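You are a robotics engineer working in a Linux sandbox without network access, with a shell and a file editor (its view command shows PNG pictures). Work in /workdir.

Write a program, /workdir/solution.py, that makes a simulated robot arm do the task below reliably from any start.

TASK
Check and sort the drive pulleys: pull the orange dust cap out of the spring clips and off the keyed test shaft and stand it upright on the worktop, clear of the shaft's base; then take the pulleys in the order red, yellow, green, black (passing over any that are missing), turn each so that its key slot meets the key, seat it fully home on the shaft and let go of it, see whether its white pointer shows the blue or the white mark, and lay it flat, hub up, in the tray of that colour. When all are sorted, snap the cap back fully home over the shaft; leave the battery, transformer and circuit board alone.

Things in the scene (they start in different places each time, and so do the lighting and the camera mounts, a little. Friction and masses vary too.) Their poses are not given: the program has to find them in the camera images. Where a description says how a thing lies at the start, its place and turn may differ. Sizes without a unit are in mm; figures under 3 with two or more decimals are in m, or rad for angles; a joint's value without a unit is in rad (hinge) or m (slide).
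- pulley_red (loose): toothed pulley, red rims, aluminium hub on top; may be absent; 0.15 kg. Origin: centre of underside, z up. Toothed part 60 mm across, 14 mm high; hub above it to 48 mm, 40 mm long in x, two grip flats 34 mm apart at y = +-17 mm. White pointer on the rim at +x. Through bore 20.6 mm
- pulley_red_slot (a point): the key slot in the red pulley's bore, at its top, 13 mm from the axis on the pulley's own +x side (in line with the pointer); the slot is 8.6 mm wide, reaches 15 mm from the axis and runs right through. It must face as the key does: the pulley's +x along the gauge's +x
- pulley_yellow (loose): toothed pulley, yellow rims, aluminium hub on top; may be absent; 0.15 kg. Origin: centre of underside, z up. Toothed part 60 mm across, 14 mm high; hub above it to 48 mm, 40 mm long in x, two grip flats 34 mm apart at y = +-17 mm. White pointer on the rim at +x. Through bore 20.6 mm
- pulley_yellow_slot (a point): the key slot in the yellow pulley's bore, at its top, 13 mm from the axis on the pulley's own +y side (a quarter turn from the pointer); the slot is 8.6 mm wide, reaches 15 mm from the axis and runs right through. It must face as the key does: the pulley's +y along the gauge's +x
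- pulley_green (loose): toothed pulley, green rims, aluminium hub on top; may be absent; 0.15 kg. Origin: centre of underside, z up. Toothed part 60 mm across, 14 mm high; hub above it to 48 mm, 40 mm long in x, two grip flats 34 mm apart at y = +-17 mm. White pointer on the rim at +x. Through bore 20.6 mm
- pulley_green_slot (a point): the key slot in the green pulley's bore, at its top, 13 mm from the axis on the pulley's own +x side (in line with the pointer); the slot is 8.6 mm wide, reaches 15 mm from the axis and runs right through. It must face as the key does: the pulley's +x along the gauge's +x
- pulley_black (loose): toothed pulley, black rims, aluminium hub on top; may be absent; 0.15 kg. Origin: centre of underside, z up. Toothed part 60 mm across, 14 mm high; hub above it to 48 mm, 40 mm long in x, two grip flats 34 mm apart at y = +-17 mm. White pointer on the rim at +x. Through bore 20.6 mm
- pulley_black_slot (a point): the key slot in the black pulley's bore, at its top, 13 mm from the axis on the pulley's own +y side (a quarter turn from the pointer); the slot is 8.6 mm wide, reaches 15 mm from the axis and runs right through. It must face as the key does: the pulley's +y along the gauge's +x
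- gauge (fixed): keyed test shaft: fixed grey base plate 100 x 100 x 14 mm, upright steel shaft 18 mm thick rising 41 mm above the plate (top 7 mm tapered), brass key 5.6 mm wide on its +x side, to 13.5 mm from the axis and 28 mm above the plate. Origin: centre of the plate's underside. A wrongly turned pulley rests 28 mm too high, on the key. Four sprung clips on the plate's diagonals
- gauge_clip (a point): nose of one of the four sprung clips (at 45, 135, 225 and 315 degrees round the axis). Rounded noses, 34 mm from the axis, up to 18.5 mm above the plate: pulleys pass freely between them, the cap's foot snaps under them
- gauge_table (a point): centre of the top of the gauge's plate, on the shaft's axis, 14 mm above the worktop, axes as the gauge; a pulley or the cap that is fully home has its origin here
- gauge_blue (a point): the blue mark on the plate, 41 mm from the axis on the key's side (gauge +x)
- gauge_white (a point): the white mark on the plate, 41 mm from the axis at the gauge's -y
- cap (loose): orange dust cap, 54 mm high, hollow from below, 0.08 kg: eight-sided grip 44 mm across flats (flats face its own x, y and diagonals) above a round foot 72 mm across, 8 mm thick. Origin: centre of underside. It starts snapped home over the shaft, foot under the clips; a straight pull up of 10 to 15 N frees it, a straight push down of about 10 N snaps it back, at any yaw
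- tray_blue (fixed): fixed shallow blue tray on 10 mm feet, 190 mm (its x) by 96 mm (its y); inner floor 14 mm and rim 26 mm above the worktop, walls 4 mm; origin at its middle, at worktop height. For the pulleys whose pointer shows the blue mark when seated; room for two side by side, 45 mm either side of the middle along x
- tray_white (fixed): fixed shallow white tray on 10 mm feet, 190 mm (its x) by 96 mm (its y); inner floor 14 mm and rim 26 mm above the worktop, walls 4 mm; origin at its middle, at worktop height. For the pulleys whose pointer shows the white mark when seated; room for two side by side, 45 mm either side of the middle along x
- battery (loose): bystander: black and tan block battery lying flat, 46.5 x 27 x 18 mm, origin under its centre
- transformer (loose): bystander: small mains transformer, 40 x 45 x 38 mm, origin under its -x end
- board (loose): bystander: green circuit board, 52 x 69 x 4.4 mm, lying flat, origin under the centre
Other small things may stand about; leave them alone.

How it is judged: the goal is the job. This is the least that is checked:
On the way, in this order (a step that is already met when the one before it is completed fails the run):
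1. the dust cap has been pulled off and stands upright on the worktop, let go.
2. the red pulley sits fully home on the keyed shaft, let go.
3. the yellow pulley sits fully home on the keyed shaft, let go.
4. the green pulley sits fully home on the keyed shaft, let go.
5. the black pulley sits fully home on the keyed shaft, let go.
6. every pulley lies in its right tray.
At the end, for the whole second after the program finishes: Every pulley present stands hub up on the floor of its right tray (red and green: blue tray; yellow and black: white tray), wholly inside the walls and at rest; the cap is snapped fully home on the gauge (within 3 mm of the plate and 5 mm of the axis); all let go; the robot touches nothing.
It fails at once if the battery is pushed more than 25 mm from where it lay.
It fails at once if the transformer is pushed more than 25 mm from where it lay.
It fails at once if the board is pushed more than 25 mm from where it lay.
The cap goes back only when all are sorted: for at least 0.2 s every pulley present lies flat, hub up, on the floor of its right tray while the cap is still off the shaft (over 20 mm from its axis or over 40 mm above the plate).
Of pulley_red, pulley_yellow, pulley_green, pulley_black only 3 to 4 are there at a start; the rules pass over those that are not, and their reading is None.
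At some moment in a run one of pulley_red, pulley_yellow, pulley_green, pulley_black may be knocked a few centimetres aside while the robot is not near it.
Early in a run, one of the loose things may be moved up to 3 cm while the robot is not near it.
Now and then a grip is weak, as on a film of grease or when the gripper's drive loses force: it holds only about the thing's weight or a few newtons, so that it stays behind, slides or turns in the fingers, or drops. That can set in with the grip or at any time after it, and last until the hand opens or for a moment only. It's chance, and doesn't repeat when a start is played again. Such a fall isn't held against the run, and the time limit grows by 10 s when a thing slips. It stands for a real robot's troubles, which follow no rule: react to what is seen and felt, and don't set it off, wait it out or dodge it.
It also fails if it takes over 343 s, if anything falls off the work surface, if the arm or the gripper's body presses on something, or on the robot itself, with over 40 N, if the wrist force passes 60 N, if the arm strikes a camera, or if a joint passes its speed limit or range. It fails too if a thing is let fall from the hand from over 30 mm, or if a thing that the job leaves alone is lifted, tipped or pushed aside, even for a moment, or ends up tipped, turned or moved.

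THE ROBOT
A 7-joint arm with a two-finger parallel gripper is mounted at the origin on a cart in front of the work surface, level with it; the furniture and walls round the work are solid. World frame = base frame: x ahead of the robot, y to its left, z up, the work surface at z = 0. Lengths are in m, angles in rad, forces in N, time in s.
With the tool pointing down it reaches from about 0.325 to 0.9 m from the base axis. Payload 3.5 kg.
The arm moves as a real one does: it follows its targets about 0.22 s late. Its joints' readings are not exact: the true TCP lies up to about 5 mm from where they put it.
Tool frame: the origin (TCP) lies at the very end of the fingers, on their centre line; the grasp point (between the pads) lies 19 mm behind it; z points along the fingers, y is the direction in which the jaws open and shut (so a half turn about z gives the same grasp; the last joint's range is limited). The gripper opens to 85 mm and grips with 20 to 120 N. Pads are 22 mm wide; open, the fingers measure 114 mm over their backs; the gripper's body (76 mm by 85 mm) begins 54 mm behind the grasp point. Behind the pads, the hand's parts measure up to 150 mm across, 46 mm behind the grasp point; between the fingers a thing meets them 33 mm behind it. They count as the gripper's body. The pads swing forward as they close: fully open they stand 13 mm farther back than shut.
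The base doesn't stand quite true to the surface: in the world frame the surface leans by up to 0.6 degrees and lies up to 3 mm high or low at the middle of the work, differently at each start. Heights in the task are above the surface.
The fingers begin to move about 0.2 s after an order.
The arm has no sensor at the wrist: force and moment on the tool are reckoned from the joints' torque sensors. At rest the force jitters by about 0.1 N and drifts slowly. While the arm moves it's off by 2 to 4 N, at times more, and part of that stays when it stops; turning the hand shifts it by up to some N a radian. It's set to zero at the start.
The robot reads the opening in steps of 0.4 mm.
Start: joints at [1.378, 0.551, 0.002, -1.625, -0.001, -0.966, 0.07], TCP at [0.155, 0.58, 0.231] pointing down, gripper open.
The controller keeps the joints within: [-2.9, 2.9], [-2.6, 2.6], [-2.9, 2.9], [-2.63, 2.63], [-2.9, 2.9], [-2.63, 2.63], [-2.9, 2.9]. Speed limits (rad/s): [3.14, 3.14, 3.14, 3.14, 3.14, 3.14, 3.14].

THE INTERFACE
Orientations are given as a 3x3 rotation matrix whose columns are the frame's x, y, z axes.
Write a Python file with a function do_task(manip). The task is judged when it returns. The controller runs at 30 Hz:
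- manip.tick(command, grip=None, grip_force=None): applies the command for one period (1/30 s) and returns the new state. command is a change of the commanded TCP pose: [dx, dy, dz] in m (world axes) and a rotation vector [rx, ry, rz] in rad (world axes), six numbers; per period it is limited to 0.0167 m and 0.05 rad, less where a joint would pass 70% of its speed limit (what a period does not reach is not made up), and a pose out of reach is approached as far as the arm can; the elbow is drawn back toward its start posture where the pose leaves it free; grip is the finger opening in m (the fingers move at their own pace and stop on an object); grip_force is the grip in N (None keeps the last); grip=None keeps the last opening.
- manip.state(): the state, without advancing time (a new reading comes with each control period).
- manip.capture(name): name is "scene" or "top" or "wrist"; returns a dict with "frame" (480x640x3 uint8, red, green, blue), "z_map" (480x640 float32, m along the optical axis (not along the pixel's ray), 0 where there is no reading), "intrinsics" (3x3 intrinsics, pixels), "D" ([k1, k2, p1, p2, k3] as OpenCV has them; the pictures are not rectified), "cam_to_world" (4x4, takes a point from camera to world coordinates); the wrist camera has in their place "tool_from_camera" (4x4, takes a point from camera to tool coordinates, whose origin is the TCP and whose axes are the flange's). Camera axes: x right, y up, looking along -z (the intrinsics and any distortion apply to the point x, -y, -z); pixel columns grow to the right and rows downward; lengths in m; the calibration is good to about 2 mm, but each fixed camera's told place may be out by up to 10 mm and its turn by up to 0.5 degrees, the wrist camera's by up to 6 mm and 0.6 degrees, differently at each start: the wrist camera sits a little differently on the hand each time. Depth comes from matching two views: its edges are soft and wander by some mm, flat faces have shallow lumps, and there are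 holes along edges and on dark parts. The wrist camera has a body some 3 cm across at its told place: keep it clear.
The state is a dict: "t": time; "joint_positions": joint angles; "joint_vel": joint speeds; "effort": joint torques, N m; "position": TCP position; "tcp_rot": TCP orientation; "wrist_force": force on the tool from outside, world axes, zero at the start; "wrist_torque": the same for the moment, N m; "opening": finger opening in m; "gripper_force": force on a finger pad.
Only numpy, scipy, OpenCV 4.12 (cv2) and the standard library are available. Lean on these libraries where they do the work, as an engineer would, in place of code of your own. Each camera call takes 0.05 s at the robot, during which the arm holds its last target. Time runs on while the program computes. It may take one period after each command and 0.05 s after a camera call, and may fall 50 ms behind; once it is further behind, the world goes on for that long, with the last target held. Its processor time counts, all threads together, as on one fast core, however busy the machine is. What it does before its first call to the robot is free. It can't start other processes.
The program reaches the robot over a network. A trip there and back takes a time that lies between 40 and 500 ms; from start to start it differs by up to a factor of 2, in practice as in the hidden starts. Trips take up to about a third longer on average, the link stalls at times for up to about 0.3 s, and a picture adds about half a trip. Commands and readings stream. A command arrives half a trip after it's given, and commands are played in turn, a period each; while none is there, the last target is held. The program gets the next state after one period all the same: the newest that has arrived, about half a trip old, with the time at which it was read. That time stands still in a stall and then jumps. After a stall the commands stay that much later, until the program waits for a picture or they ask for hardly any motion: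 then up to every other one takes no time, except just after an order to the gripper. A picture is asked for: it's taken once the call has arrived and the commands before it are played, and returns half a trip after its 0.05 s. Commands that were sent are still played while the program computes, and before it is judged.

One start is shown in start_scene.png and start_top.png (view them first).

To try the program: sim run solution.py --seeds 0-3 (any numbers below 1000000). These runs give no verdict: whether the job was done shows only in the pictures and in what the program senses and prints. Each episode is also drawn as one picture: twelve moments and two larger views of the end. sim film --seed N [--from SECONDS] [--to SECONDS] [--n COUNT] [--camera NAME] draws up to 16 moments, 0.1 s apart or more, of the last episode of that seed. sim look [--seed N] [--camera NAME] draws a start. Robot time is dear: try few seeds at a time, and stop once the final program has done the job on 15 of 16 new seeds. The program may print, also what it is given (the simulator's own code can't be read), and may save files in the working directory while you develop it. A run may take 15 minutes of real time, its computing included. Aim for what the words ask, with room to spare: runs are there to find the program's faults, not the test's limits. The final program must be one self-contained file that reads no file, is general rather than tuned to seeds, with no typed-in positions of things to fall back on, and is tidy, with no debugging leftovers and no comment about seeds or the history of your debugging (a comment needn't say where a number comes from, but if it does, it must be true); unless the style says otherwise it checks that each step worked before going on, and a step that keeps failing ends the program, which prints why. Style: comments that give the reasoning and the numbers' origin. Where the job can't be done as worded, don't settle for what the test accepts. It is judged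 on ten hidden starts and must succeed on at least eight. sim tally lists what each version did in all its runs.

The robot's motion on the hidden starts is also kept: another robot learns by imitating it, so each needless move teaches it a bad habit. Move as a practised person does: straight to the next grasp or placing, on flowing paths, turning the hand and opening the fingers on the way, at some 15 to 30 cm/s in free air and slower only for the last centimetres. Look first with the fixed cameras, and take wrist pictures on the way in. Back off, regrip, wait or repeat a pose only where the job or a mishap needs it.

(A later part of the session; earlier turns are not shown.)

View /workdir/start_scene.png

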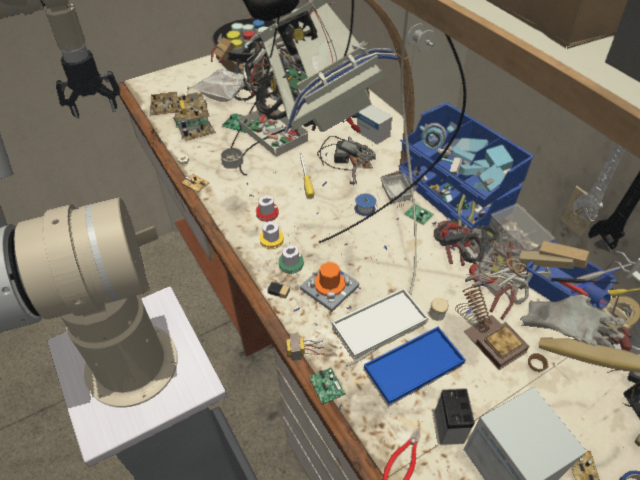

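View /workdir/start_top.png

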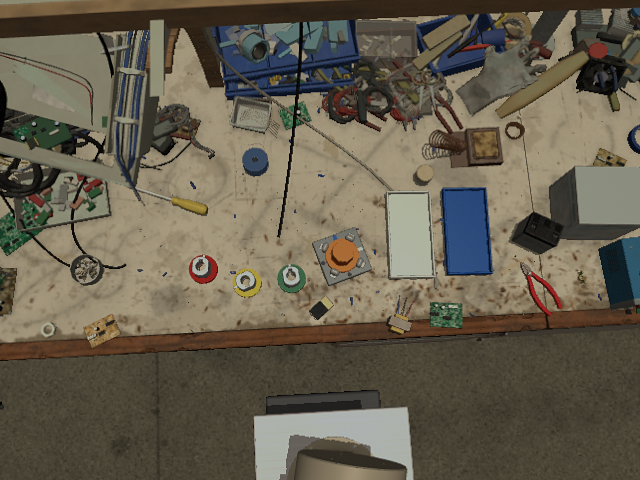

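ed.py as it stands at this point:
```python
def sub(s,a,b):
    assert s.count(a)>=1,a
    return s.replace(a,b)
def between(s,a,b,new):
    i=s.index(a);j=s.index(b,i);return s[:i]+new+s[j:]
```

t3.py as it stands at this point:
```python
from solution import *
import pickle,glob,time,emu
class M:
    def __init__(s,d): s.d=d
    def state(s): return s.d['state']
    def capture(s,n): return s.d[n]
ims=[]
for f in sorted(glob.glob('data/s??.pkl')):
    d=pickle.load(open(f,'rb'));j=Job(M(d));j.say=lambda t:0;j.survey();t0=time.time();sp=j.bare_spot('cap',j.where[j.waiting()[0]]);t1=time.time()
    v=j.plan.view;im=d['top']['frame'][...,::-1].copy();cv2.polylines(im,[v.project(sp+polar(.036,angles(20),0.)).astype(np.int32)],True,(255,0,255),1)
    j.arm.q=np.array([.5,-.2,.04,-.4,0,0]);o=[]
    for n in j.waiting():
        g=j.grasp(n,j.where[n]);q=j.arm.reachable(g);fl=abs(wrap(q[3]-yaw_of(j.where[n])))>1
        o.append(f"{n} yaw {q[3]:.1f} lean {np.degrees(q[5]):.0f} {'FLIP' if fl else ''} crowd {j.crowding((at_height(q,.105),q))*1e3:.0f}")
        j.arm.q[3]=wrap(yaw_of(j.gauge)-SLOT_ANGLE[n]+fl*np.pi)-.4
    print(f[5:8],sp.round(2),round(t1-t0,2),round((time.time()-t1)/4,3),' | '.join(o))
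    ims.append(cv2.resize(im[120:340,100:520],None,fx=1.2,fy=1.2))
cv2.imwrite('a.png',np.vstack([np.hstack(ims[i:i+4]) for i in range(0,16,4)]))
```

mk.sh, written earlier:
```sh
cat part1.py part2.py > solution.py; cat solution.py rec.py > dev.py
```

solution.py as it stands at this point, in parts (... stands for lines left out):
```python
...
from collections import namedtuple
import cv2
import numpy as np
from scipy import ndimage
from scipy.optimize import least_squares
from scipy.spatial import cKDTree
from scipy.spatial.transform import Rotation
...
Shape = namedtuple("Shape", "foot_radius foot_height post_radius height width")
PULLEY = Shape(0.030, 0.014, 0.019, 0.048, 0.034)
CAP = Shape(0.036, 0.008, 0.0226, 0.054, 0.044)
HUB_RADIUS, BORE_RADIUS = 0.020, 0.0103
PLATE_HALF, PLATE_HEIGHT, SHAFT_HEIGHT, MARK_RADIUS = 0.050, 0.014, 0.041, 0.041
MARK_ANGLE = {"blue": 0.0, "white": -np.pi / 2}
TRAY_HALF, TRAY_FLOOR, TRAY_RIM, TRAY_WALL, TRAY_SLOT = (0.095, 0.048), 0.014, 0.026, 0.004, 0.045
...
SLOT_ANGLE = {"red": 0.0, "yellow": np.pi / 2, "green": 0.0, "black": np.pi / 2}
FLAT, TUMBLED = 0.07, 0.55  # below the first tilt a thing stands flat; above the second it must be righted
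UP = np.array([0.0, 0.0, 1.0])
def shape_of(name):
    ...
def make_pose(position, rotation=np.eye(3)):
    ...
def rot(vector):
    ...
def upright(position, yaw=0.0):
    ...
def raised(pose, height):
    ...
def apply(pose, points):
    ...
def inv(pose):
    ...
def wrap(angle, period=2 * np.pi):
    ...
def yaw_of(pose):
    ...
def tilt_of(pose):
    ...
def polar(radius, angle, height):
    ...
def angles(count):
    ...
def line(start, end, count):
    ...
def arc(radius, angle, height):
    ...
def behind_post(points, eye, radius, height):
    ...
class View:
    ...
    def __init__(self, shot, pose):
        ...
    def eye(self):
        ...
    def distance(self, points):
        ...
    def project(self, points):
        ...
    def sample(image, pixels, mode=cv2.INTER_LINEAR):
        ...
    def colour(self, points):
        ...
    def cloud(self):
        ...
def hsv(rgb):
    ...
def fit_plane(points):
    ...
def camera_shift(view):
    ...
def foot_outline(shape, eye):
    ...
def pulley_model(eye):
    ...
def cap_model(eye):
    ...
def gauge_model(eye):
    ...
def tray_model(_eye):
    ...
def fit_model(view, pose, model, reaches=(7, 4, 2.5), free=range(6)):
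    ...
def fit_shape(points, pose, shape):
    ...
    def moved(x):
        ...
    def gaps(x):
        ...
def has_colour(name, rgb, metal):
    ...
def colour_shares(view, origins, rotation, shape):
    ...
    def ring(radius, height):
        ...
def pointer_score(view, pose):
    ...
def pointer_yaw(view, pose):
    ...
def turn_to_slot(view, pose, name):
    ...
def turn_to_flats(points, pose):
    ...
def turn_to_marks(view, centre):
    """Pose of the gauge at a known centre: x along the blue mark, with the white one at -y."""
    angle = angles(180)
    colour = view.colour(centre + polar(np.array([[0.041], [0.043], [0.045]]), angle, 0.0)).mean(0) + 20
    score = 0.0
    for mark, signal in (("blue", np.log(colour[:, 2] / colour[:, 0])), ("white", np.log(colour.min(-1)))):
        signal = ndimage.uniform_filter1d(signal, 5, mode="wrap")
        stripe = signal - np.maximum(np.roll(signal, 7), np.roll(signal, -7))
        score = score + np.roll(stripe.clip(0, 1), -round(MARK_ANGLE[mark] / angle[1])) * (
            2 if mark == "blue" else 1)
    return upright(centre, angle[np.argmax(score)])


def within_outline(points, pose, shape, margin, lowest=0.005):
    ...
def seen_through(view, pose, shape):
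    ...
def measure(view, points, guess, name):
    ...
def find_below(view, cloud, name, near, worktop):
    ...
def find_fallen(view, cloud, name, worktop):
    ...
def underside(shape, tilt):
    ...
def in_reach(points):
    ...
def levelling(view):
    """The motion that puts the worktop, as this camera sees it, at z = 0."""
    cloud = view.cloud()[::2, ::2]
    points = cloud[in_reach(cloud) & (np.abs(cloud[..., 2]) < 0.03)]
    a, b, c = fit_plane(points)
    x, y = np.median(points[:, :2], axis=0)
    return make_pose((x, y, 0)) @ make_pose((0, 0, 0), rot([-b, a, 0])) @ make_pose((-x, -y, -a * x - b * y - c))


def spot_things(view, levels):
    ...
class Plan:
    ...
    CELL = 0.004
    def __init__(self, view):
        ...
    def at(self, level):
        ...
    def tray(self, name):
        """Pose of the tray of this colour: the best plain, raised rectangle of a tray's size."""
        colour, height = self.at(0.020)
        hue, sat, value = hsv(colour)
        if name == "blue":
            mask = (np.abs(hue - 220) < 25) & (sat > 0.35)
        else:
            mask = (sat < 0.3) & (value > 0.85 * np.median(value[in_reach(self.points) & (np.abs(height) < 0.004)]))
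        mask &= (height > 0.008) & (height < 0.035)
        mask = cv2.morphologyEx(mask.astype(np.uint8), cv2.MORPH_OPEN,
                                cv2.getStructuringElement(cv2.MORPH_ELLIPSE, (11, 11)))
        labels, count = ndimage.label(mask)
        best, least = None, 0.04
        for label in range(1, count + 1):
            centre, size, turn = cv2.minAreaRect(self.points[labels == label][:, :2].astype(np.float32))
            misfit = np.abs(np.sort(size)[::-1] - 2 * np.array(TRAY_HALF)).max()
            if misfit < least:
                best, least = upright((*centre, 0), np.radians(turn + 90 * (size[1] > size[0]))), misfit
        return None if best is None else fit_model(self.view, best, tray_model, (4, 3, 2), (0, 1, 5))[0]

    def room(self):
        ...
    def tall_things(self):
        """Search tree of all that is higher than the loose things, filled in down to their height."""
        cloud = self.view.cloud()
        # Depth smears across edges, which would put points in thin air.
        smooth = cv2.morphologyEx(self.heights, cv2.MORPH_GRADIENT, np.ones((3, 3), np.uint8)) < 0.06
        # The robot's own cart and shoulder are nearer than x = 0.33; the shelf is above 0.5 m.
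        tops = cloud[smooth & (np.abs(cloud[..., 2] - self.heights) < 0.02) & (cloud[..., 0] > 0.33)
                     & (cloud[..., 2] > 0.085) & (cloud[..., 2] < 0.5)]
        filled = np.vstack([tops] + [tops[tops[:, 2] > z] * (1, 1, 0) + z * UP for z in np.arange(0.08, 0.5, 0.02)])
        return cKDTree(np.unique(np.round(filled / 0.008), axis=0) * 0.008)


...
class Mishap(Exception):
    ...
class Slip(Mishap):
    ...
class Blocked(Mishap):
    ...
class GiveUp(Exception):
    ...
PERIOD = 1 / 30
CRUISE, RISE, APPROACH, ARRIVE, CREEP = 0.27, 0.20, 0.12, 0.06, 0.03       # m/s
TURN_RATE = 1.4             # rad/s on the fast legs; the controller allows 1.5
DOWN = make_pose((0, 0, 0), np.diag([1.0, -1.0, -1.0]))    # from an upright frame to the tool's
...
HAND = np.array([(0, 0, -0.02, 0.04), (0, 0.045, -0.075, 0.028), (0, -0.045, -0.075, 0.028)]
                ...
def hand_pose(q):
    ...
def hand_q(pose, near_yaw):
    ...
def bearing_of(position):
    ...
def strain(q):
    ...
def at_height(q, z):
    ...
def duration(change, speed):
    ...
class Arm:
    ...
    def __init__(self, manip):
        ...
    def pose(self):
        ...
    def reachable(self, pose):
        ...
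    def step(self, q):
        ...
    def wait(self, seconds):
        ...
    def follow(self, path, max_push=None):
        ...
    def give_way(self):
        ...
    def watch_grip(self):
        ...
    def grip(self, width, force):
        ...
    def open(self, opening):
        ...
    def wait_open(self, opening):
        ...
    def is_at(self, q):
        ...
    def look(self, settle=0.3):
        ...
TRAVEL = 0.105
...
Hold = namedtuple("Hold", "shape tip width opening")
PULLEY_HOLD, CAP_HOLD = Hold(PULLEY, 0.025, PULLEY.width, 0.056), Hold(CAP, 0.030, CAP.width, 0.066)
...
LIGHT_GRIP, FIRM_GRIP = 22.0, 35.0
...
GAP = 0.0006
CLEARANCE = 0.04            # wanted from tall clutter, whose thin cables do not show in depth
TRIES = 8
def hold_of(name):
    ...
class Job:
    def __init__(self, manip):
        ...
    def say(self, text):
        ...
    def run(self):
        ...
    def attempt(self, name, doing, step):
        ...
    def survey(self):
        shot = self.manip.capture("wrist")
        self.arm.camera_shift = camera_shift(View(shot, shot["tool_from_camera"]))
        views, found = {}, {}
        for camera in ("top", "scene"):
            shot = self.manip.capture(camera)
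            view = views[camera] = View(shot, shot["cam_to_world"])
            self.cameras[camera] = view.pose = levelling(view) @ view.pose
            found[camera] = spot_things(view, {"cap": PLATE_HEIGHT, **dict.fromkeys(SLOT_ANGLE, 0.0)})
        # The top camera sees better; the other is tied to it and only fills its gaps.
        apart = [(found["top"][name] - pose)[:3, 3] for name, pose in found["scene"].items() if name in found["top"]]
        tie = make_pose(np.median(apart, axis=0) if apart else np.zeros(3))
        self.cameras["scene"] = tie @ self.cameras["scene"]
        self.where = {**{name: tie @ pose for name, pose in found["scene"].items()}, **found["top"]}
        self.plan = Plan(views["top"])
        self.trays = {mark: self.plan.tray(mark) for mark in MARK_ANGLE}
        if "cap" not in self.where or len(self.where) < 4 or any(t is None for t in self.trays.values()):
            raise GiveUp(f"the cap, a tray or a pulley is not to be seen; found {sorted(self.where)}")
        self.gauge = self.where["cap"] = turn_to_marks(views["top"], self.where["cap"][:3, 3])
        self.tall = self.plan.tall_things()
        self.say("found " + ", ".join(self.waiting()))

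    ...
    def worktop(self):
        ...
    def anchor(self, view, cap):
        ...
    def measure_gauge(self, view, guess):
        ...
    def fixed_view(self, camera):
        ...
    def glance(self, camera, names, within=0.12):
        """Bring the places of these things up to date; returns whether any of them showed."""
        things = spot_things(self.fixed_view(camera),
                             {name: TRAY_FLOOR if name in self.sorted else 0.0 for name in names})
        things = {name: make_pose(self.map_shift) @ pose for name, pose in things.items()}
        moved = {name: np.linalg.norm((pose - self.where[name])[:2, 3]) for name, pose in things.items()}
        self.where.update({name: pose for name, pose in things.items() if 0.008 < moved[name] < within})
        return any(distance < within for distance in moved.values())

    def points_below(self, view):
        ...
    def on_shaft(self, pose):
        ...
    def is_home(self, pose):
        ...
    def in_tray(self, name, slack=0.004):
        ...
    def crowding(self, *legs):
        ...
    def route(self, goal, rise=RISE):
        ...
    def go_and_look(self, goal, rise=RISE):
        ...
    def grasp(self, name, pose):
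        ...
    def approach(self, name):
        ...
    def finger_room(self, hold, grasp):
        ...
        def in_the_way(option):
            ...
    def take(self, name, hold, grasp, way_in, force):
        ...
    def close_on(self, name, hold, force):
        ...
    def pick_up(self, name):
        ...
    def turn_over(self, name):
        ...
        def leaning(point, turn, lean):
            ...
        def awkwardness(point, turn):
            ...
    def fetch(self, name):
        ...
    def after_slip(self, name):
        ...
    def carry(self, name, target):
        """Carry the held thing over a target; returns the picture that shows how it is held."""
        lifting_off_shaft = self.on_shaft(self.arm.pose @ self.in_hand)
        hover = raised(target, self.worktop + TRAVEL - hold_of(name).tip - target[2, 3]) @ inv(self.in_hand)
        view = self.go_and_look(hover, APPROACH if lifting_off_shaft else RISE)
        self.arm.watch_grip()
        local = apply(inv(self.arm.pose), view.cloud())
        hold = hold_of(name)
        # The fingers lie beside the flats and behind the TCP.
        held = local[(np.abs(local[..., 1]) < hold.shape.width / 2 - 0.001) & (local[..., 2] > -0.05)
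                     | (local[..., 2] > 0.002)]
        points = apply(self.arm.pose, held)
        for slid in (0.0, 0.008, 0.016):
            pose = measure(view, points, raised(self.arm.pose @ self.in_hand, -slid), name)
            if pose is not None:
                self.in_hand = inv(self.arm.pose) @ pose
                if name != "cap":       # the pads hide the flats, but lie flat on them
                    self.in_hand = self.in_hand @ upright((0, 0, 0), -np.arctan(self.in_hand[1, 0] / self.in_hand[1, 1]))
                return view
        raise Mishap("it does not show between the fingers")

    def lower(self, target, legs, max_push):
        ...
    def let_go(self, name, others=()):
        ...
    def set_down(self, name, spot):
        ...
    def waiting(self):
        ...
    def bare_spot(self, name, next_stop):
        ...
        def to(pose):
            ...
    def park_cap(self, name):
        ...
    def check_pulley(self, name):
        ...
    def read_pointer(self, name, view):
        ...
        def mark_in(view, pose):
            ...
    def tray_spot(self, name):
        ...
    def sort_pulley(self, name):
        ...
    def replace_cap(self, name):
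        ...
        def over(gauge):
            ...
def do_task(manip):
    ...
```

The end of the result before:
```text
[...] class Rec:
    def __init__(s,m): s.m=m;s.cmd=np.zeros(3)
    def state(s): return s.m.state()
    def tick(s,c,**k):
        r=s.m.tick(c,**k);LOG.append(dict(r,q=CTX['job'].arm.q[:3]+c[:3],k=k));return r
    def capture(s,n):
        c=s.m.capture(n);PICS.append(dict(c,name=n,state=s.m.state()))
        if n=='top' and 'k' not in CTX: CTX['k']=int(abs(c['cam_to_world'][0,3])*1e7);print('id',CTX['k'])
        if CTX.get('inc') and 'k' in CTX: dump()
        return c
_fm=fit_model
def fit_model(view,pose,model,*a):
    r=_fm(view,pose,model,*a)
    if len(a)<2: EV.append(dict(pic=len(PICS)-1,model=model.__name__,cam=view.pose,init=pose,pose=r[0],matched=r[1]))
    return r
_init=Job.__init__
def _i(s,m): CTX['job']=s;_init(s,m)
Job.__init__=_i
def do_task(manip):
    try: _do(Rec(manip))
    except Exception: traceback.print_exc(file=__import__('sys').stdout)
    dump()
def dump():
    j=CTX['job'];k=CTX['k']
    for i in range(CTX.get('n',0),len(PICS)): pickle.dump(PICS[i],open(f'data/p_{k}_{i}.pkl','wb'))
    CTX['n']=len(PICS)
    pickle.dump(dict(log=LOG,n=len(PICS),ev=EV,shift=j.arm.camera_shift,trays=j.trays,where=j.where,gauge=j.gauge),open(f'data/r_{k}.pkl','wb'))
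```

```bash
cd /workdir && sed -n 288,415p part1.py; awk 'length>112{print FILENAME": "FNR": "length}' part1.py part2.py; grep -n MARK_RADIUS part*.py; sim tally | tail -30
```

```text
        across = along[:, ::-1] * (1, -1)

        steps = np.arange(-reach - 1, reach + 1.01, 0.5)
        track = pixels[:, None] + steps[:, None] * across[:, None]
        profile = sum(view.sample(view.image, track + k * along[:, None]) for k in (-1, 0, 1)) / 3
        contrast = np.linalg.norm(profile[:, 2:] - profile[:, :-2], axis=-1)
        steps, rows = steps[1:-1], np.arange(len(points))
        # Of the local peaks prefer the near ones, so that shadows' edges do not win.
        peak = (contrast[:, 1:-1] >= contrast[:, :-2]) & (contrast[:, 1:-1] >= contrast[:, 2:])
        merit = peak * np.sqrt(contrast[:, 1:-1]) * np.exp(-0.5 * (steps[1:-1] / reach) ** 2)
        best = np.argmax(merit, axis=1) + 1
        before, at, after = (contrast[rows, best + k] for k in (-1, 0, 1))
        offset = steps[best] + 0.25 * (before - after) / np.minimum(before - 2 * at + after, -1e-6)
        found = (merit.max(axis=1) > 0) & (at > 4)

        # Rows are in pixels; a millimetre of depth, which is the noisier, counts as one.
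        gradient = np.einsum("ni,nij->nj", across, flow)[found]
        where, error = points[found], offset[found]
        if use_depth:
            faces, normal = apply(pose, faces), pose[:3, 2]
            depth = view.sample(view.depth, view.project(faces), cv2.INTER_NEAREST)
            gap = (faces - view.eye) @ normal * (depth / view.distance(faces) - 1)
            near = (depth > 0) & (np.abs(gap) < 0.001 * (reach + 1))
            gradient = np.vstack([gradient, np.tile(1e3 * normal, (near.sum(), 1))])
            where, error = np.vstack([where, faces[near]]), np.r_[error, 1e3 * gap[near]]
        design = np.hstack([gradient, np.cross(where - pose[:3, 3], gradient)])[:, free]
        damping = np.diag(np.repeat([100.0, 10.0], 3)[free] ** 2)
        step, weight = np.zeros(6), np.ones(len(error))
        for scale in (0.5, 0.35, 0.25, 0.25):
            step[free] = np.linalg.solve(design.T @ (design * weight[:, None]) + damping,
                                         design.T @ (weight * error))
            left = error - design @ step[free]
            weight = 1 / (1 + (left / (scale * reach)) ** 2)
        pose = make_pose(pose[:3, 3] + step[:3], rot(step[3:]) @ pose[:3, :3])
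    return pose, np.sum(np.abs(left[:found.sum()]) < 1.0) / len(points)


def fit_shape(points, pose, shape):
    """Lay the foot-and-post shape into depth points; returns the pose and the share on it."""
    def moved(x):
        return pose @ make_pose(x[:3] / 1e3, rot([x[3] / 40, x[4] / 40, 0.0]))

    def gaps(x):
        local = apply(inv(moved(x)), points)
        r, z = np.hypot(local[:, 0], local[:, 1]), local[:, 2]
        solids = []
        for radius, height in ((shape.foot_radius, shape.foot_height), (shape.post_radius, shape.height)):
            side, end = r - radius, np.abs(z - height / 2) - height / 2
            solids.append(np.hypot(np.maximum(side, 0), np.maximum(end, 0))
                          + np.minimum(np.maximum(side, end), 0))
        gap = np.minimum(*solids)
        return 1e3 * (np.maximum(gap, BORE_RADIUS - r) if shape is PULLEY else gap)

    points = points[::1 + len(points) // 500]
    result = least_squares(gaps, np.zeros(5), loss="cauchy", f_scale=1.5, x_scale=5.0,
                           max_nfev=25, ftol=1e-3)
    return moved(result.x), np.mean(np.abs(result.fun) < 2.5)


# ---------------------------------------------------------------- recognising things
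def has_colour(name, rgb, metal):
    """Which colours could be the named thing's; `metal` is how bright a hub is there.

    The bands are wide, since the cameras' colours change much with the light.
    """
    hue, sat, value = hsv(rgb)
    if name == "black":
        return (value < 0.5 * metal) & (sat * value < 0.08 * metal)
    middle, spread, least = {"cap": (29, 21, 0.45), "red": (0, 18, 0.35),
                             "yellow": (52, 24, 0.38), "green": (140, 45, 0.2)}[name]
    return (np.abs(wrap(hue - middle, 360)) < spread) & (sat > least)


def colour_shares(view, origins, rotation, shape):
    """By name, how well the colours fit (0 to 1) a thing of this shape at each origin (n, 1, 3)."""
    eye = (view.eye - origins.mean((0, 1))) @ rotation

    def ring(radius, height):
        points = polar(radius, angles(36), height)
        if height < shape.height:
            hidden = behind_post(points, eye, shape.post_radius + 0.003, shape.height)
            points = points if hidden.all() else points[~hidden]
        return view.colour(origins + points @ rotation.T)

    foot = ring(shape.foot_radius - 0.005, shape.foot_height)
    top = ring(shape.post_radius - 0.0045, shape.height)
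    beside = ring(shape.foot_radius + 0.009, shape.foot_height / 2)
    metal = np.median(top.max(-1), axis=-1, keepdims=True)
    top_fits = has_colour("cap", top, metal) if shape is CAP else hsv(top)[1] < 0.25
    return {name: has_colour(name, foot, metal).mean(-1) * top_fits.mean(-1)
            * (1 - 0.5 * has_colour(name, beside, metal).mean(-1))
            for name in (["cap"] if shape is CAP else SLOT_ANGLE)}


def pointer_score(view, pose):
    """For each of 180 turns, how much a pulley's rim shows a white stripe there."""
    ring = polar(np.array([[0.0235], [0.026], [0.028]]), angles(180), PULLEY.foot_height)
    shows = ~behind_post(ring, apply(inv(pose), view.eye), HUB_RADIUS - 0.001, PULLEY.height)
    white = ndimage.uniform_filter1d(np.log(view.colour(apply(pose, ring)).min(-1) + 20), 3, mode="wrap")
    # A stripe is whiter than the rim 12 degrees to both sides; a shadow's edge is not.
    stripe = white - np.maximum(np.roll(white, 6, 1), np.roll(white, -6, 1))
    return np.sum(stripe * shows, 0) / np.maximum(shows.sum(0), 2)


def pointer_yaw(view, pose):
    """The way a pulley's white pointer faces, or None if it does not show."""
    score = pointer_score(view, pose)
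    if score.max() < 0.2:
        return None
    return yaw_of(pose @ upright((0, 0, 0), angles(180)[np.argmax(score)]))


def turn_to_slot(view, pose, name):
    """Turn a pulley's pose to where slot and flats break the hub's top face, and the pointer shows."""
    ring = apply(pose, polar(np.array([[0.0122], [0.0187]]), angles(180), PULLEY.height))
    depth = view.sample(view.depth, view.project(ring), cv2.INTER_NEAREST)
    broken = np.minimum(np.abs(depth - view.distance(ring)) / 0.005, 1)
    slot = ndimage.uniform_filter1d(broken[0], 19, mode="wrap")
    flat = ndimage.uniform_filter1d(broken[1], 25, mode="wrap")
    score = (np.roll(slot, -round(SLOT_ANGLE[name] / angles(180)[1]))
             + (np.roll(flat, 45) + np.roll(flat, -45)) / 2 + pointer_score(view, pose).clip(0, 0.5))
    return pose @ upright((0, 0, 0), angles(180)[np.argmax(score)])


def turn_to_flats(points, pose):
    """Turn the cap's pose so that x faces a flat: the way its top is narrowest."""
    local = apply(inv(pose), points)
    top = local[(np.abs(local[:, 2] - CAP.height) < 0.003) & (np.hypot(local[:, 0], local[:, 1]) < 0.028)]
part1.py: 542: 113
part1.py: 613: 116
part1.py: 646: 116
part2.py: 268: 117
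part2.py: 545: 121
part1.py:28:PLATE_HALF, PLATE_HEIGHT, SHAFT_HEIGHT, MARK_RADIUS = 0.050, 0.014, 0.041, 0.041
versions 1-3: 17 runs
version 4, dev.py: 1 runs, on seeds 3; peak wrist force 10 N, highest fall 0 mm, largest shift of a thing to be left alone 0 mm
version 5, dev.py: 1 runs, on seeds 3; peak wrist force 12 N, highest fall 0 mm, largest shift of a thing to be left alone 0 mm
version 6, dev.py: 3 runs, on seeds 0-2; peak wrist force 29 N, highest fall 0 mm, largest shift of a thing to be left alone 0 mm
version 7, jam.py: 1 runs, on seeds 4; peak wrist force 36 N, highest fall 0 mm, largest shift of a thing to be left alone 0 mm
version 8, gt.py: 1 runs, on seeds 5; peak wrist force 1 N, highest fall 0 mm, largest shift of a thing to be left alone 0 mm
version 9, gt.py: 1 runs, on seeds 5; peak wrist force 6 N, highest fall 0 mm, largest shift of a thing to be left alone 0 mm
version 10, lay.py: 1 runs, on seeds 8; peak wrist force 39 N, highest fall 0 mm, largest shift of a thing to be left alone 0 mm
version 11, drop.py: 1 runs, on seeds 7; peak wrist force 9 N, highest fall 14 mm, largest shift of a thing to be left alone 0 mm
version 12, gt.py: 1 runs, on seeds 3; peak wrist force 1 N, highest fall 0 mm, largest shift of a thing to be left alone 0 mm
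version 13, drop.py: 2 runs, on seeds 7,12; peak wrist force 11 N, highest fall 19 mm, largest shift of a thing to be left alone 0 mm
version 14, drop.py: 2 runs, on seeds 7,12; peak wrist force 11 N, highest fall 37 mm, largest shift of a thing to be left alone 0 mm
version 15, dev.py: 4 runs, on seeds 1,6,8,14; peak wrist force 12 N, highest fall 0 mm, largest shift of a thing to be left alone 0 mm
The program as it stands hasn't run.
```

```bash
cd /workdir && cat > e9.py <<'E'
from ed import sub
s=open('part1.py').read()
s=sub(s,"""PLATE_HALF, PLATE_HEIGHT, SHAFT_HEIGHT, MARK_RADIUS = 0.050, 0.014, 0.041, 0.041""","""PLATE_HALF, PLATE_HEIGHT, SHAFT_HEIGHT, MARK_RADIUS = 0.050, 0.014, 0.041, 0.041""")
s=sub(s,"""    colour = view.colour(centre + polar(np.array([[0.041], [0.043], [0.045]]), angle, 0.0)).mean(0) + 20
""","""    radius = MARK_RADIUS + np.array([[0.0], [0.002], [0.004]])      # outside the cap's foot
    colour = view.colour(centre + polar(radius, angle, 0.0)).mean(0) + 20
""")
s=sub(s,"""    for mark, signal in (("blue", np.log(colour[:, 2] / colour[:, 0])), ("white", np.log(colour.min(-1)))):
        signal = ndimage.uniform_filter1d(signal, 5, mode="wrap")
""","""    for mark, weight, signal in (("blue", 2, colour[:, 2] / colour[:, 0]), ("white", 1, colour.min(-1))):
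        signal = ndimage.uniform_filter1d(np.log(signal), 5, mode="wrap")
""")
s=sub(s,"""        score = score + np.roll(stripe.clip(0, 1), -round(MARK_ANGLE[mark] / angle[1])) * (
            2 if mark == "blue" else 1)
""","""        score = score + weight * np.roll(stripe.clip(0, 1), -round(MARK_ANGLE[mark] / angle[1]))
""")
s=sub(s,"""    return make_pose((x, y, 0)) @ make_pose((0, 0, 0), rot([-b, a, 0])) @ make_pose((-x, -y, -a * x - b * y - c))
""","""    return make_pose((x, y, 0), rot([-b, a, 0])) @ make_pose((-x, -y, -a * x - b * y - c))
""")
s=sub(s,"""            mask = (sat < 0.3) & (value > 0.85 * np.median(value[in_reach(self.points) & (np.abs(height) < 0.004)]))
""","""            worktop = in_reach(self.points) & (np.abs(height) < 0.004)
            mask = (sat < 0.3) & (value > 0.85 * np.median(value[worktop]))
""")
s=sub(s,"""        filled = np.vstack([tops] + [tops[tops[:, 2] > z] * (1, 1, 0) + z * UP for z in np.arange(0.08, 0.5, 0.02)])
        return cKDTree(np.unique(np.round(filled / 0.008), axis=0) * 0.008)""","""        below = [tops[tops[:, 2] > z] * (1, 1, 0) + z * UP for z in np.arange(0.08, 0.5, 0.02)]
        return cKDTree(np.unique(np.round(np.vstack([tops, *below]) / 0.008), axis=0) * 0.008)""")
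open('part1.py','w').write(s)
s=open('part2.py').read()
s=sub(s,"""        apart = [(found["top"][name] - pose)[:3, 3] for name, pose in found["scene"].items() if name in found["top"]]
""","""        apart = [(found["top"][name] - pose)[:3, 3] for name, pose in found["scene"].items()
                 if name in found["top"]]
""")
s=sub(s,"""                    self.in_hand = self.in_hand @ upright((0, 0, 0), -np.arctan(self.in_hand[1, 0] / self.in_hand[1, 1]))
""","""                    skew = np.arctan(self.in_hand[1, 0] / self.in_hand[1, 1])
                    self.in_hand = self.in_hand @ upright((0, 0, 0), -skew)
""")
s=sub(s,"""        things = {name: make_pose(self.map_shift) @ pose for name, pose in things.items()}
        moved = {name: np.linalg.norm((pose - self.where[name])[:2, 3]) for name, pose in things.items()}
        self.where.update({name: pose for name, pose in things.items() if 0.008 < moved[name] < within})
        return any(distance < within for distance in moved.values())
""","""        showed = False
        for name, pose in things.items():
            pose = make_pose(self.map_shift) @ pose
            moved = np.linalg.norm((pose - self.where[name])[:2, 3])
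            showed |= moved < within
            if 0.008 < moved < within:      # less is within the camera's error
                self.where[name] = pose
                self.say(f"{name} is {moved * 1e3:.0f} mm from where it was")
        return showed
""")
open('part2.py','w').write(s)
E
python3 e9.py && sh mk.sh && python3 -m pyflakes solution.py; python3 t3.py 2>&1 | tail -20
sed -e "/key='[abcd]'/d" drop_tail.py > drop_tail_e.py; cat dev.py drop_tail_e.py > drop.py; sim run drop.py --seeds 7
```

```text
s00 [0.4 0.  0. ] 0.11 0.005 red yaw -1.5 lean 0  crowd 0 | yellow yaw 1.0 lean 0  crowd 0 | green yaw 1.8 lean 0  crowd 0 | black yaw -1.3 lean 16  crowd 5
s01 [ 0.56 -0.03  0.  ] 0.1 0.005 red yaw -1.2 lean 0  crowd 0 | yellow yaw 0.2 lean 0 FLIP crowd 0 | green yaw -2.4 lean 0 FLIP crowd 56 | black yaw -1.6 lean 0  crowd 0
s02 [0.6 0.  0. ] 0.1 0.005 red yaw 2.9 lean 0  crowd 18 | yellow yaw 1.3 lean 0 FLIP crowd 0 | green yaw -0.6 lean -8  crowd 0 | black yaw -0.8 lean 0 FLIP crowd 0
s03 [ 0.61 -0.06  0.  ] 0.1 0.005 red yaw 1.4 lean 0  crowd 0 | yellow yaw -2.4 lean 0 FLIP crowd 22 | green yaw -2.4 lean 0  crowd 0 | black yaw 0.5 lean 0 FLIP crowd 0
s04 [0.59 0.15 0.  ] 0.08 0.002 red yaw 1.6 lean 0  crowd 0 | yellow yaw -1.5 lean 0 FLIP crowd 0 | green yaw -0.7 lean 0  crowd 0
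s05 [ 0.62 -0.08  0.  ] 0.09 0.003 red yaw 1.3 lean 0  crowd 0 | yellow yaw 0.9 lean 0  crowd 0 | green yaw -0.7 lean 0  crowd 0 | black yaw 1.7 lean 0  crowd 0
s06 [ 0.41 -0.04  0.  ] 0.08 0.004 red yaw -0.3 lean 0  crowd 0 | green yaw -2.5 lean 0 FLIP crowd 5 | black yaw 2.8 lean 0  crowd 0
s07 [ 0.6  -0.05  0.  ] 0.09 0.005 red yaw 0.3 lean 0  crowd 0 | yellow yaw -1.2 lean 0 FLIP crowd 0 | green yaw 1.1 lean 0  crowd 0 | black yaw 2.8 lean 8  crowd 16
s08 [0.59 0.14 0.  ] 0.09 0.004 red yaw 3.3 lean 0  crowd 0 | yellow yaw 0.5 lean 0  crowd 0 | green yaw -1.3 lean 0  crowd 0 | black yaw 0.3 lean 0  crowd 0
s09 [ 0.64 -0.04  0.  ] 0.1 0.003 red yaw 2.9 lean 0  crowd 0 | yellow yaw -0.9 lean 0  crowd 0 | green yaw -1.5 lean 0  crowd 0 | black yaw 1.0 lean 0  crowd 0
s10 [0.58 0.01 0.  ] 0.1 0.003 red yaw -0.5 lean 0  crowd 0 | yellow yaw 1.2 lean 0 FLIP crowd 0 | green yaw 2.5 lean 0  crowd 0 | black yaw -0.5 lean 0  crowd 0
s11 [ 0.54 -0.05  0.  ] 0.07 0.003 yellow yaw -0.0 lean 0 FLIP crowd 0 | green yaw 2.7 lean 0  crowd 0 | black yaw 0.7 lean -8  crowd 0
s12 [0.44 0.08 0.  ] 0.07 0.005 red yaw -0.3 lean 0  crowd 0 | yellow yaw 1.9 lean 24  crowd 20 | black yaw 0.8 lean -8  crowd 0
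s13 [ 0.44 -0.04  0.  ] 0.1 0.003 red yaw 1.4 lean 0  crowd 0 | yellow yaw -0.9 lean 0 FLIP crowd 0 | green yaw -0.9 lean 0  crowd 0 | black yaw 0.2 lean 0 FLIP crowd 0
s14 [0.42 0.1  0.  ] 0.1 0.007 red yaw 3.4 lean 0  crowd 0 | yellow yaw 2.2 lean 24 FLIP crowd 39 | green yaw -0.7 lean 0  crowd 45 | black yaw -0.7 lean 0  crowd 0
s15 [ 0.44 -0.01  0.  ] 0.1 0.003 red yaw 3.1 lean 0  crowd 0 | yellow yaw -0.3 lean 0 FLIP crowd 0 | green yaw 0.8 lean 0  crowd 0 | black yaw -0.9 lean 0  crowd 0
seed 7: ran (100.24 s, 2.02 s of it while the program computed)
  peaks (forces smoothed over 0.04 s; joint_speed as a share of its limit): {'wrist_N': 9.97, 'joint_speed': 0.46}
  printed:
    id 2099560
       0.0 s  found red, yellow, green, black
       7.6 s  taking off cap: it slipped out of the fingers
      14.6 s  cap off and standing on the worktop
      24.0 s  red is fully home and shows the blue mark
      28.7 s  yellow is 52 mm from where it was
      29.5 s  red lies in the blue tray
      41.2 s  yellow is fully home and shows the white mark
      46.6 s  yellow lies in the white tray
      58.0 s  green is fully home and shows the blue mark
      63.6 s  green lies in the blue tray
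      78.2 s  black is fully home and shows the white mark
      83.1 s  black lies in the white tray
      88.2 s  DROP e
      88.9 s  putting back cap: it slipped out of the fingers
      88.9 s  cap is 27 mm from where it was
      97.8 s  cap snapped home
      98.8 s  done
seed 7 drawn, picture: /workdir/pics/film_37_7.png
1 run
```

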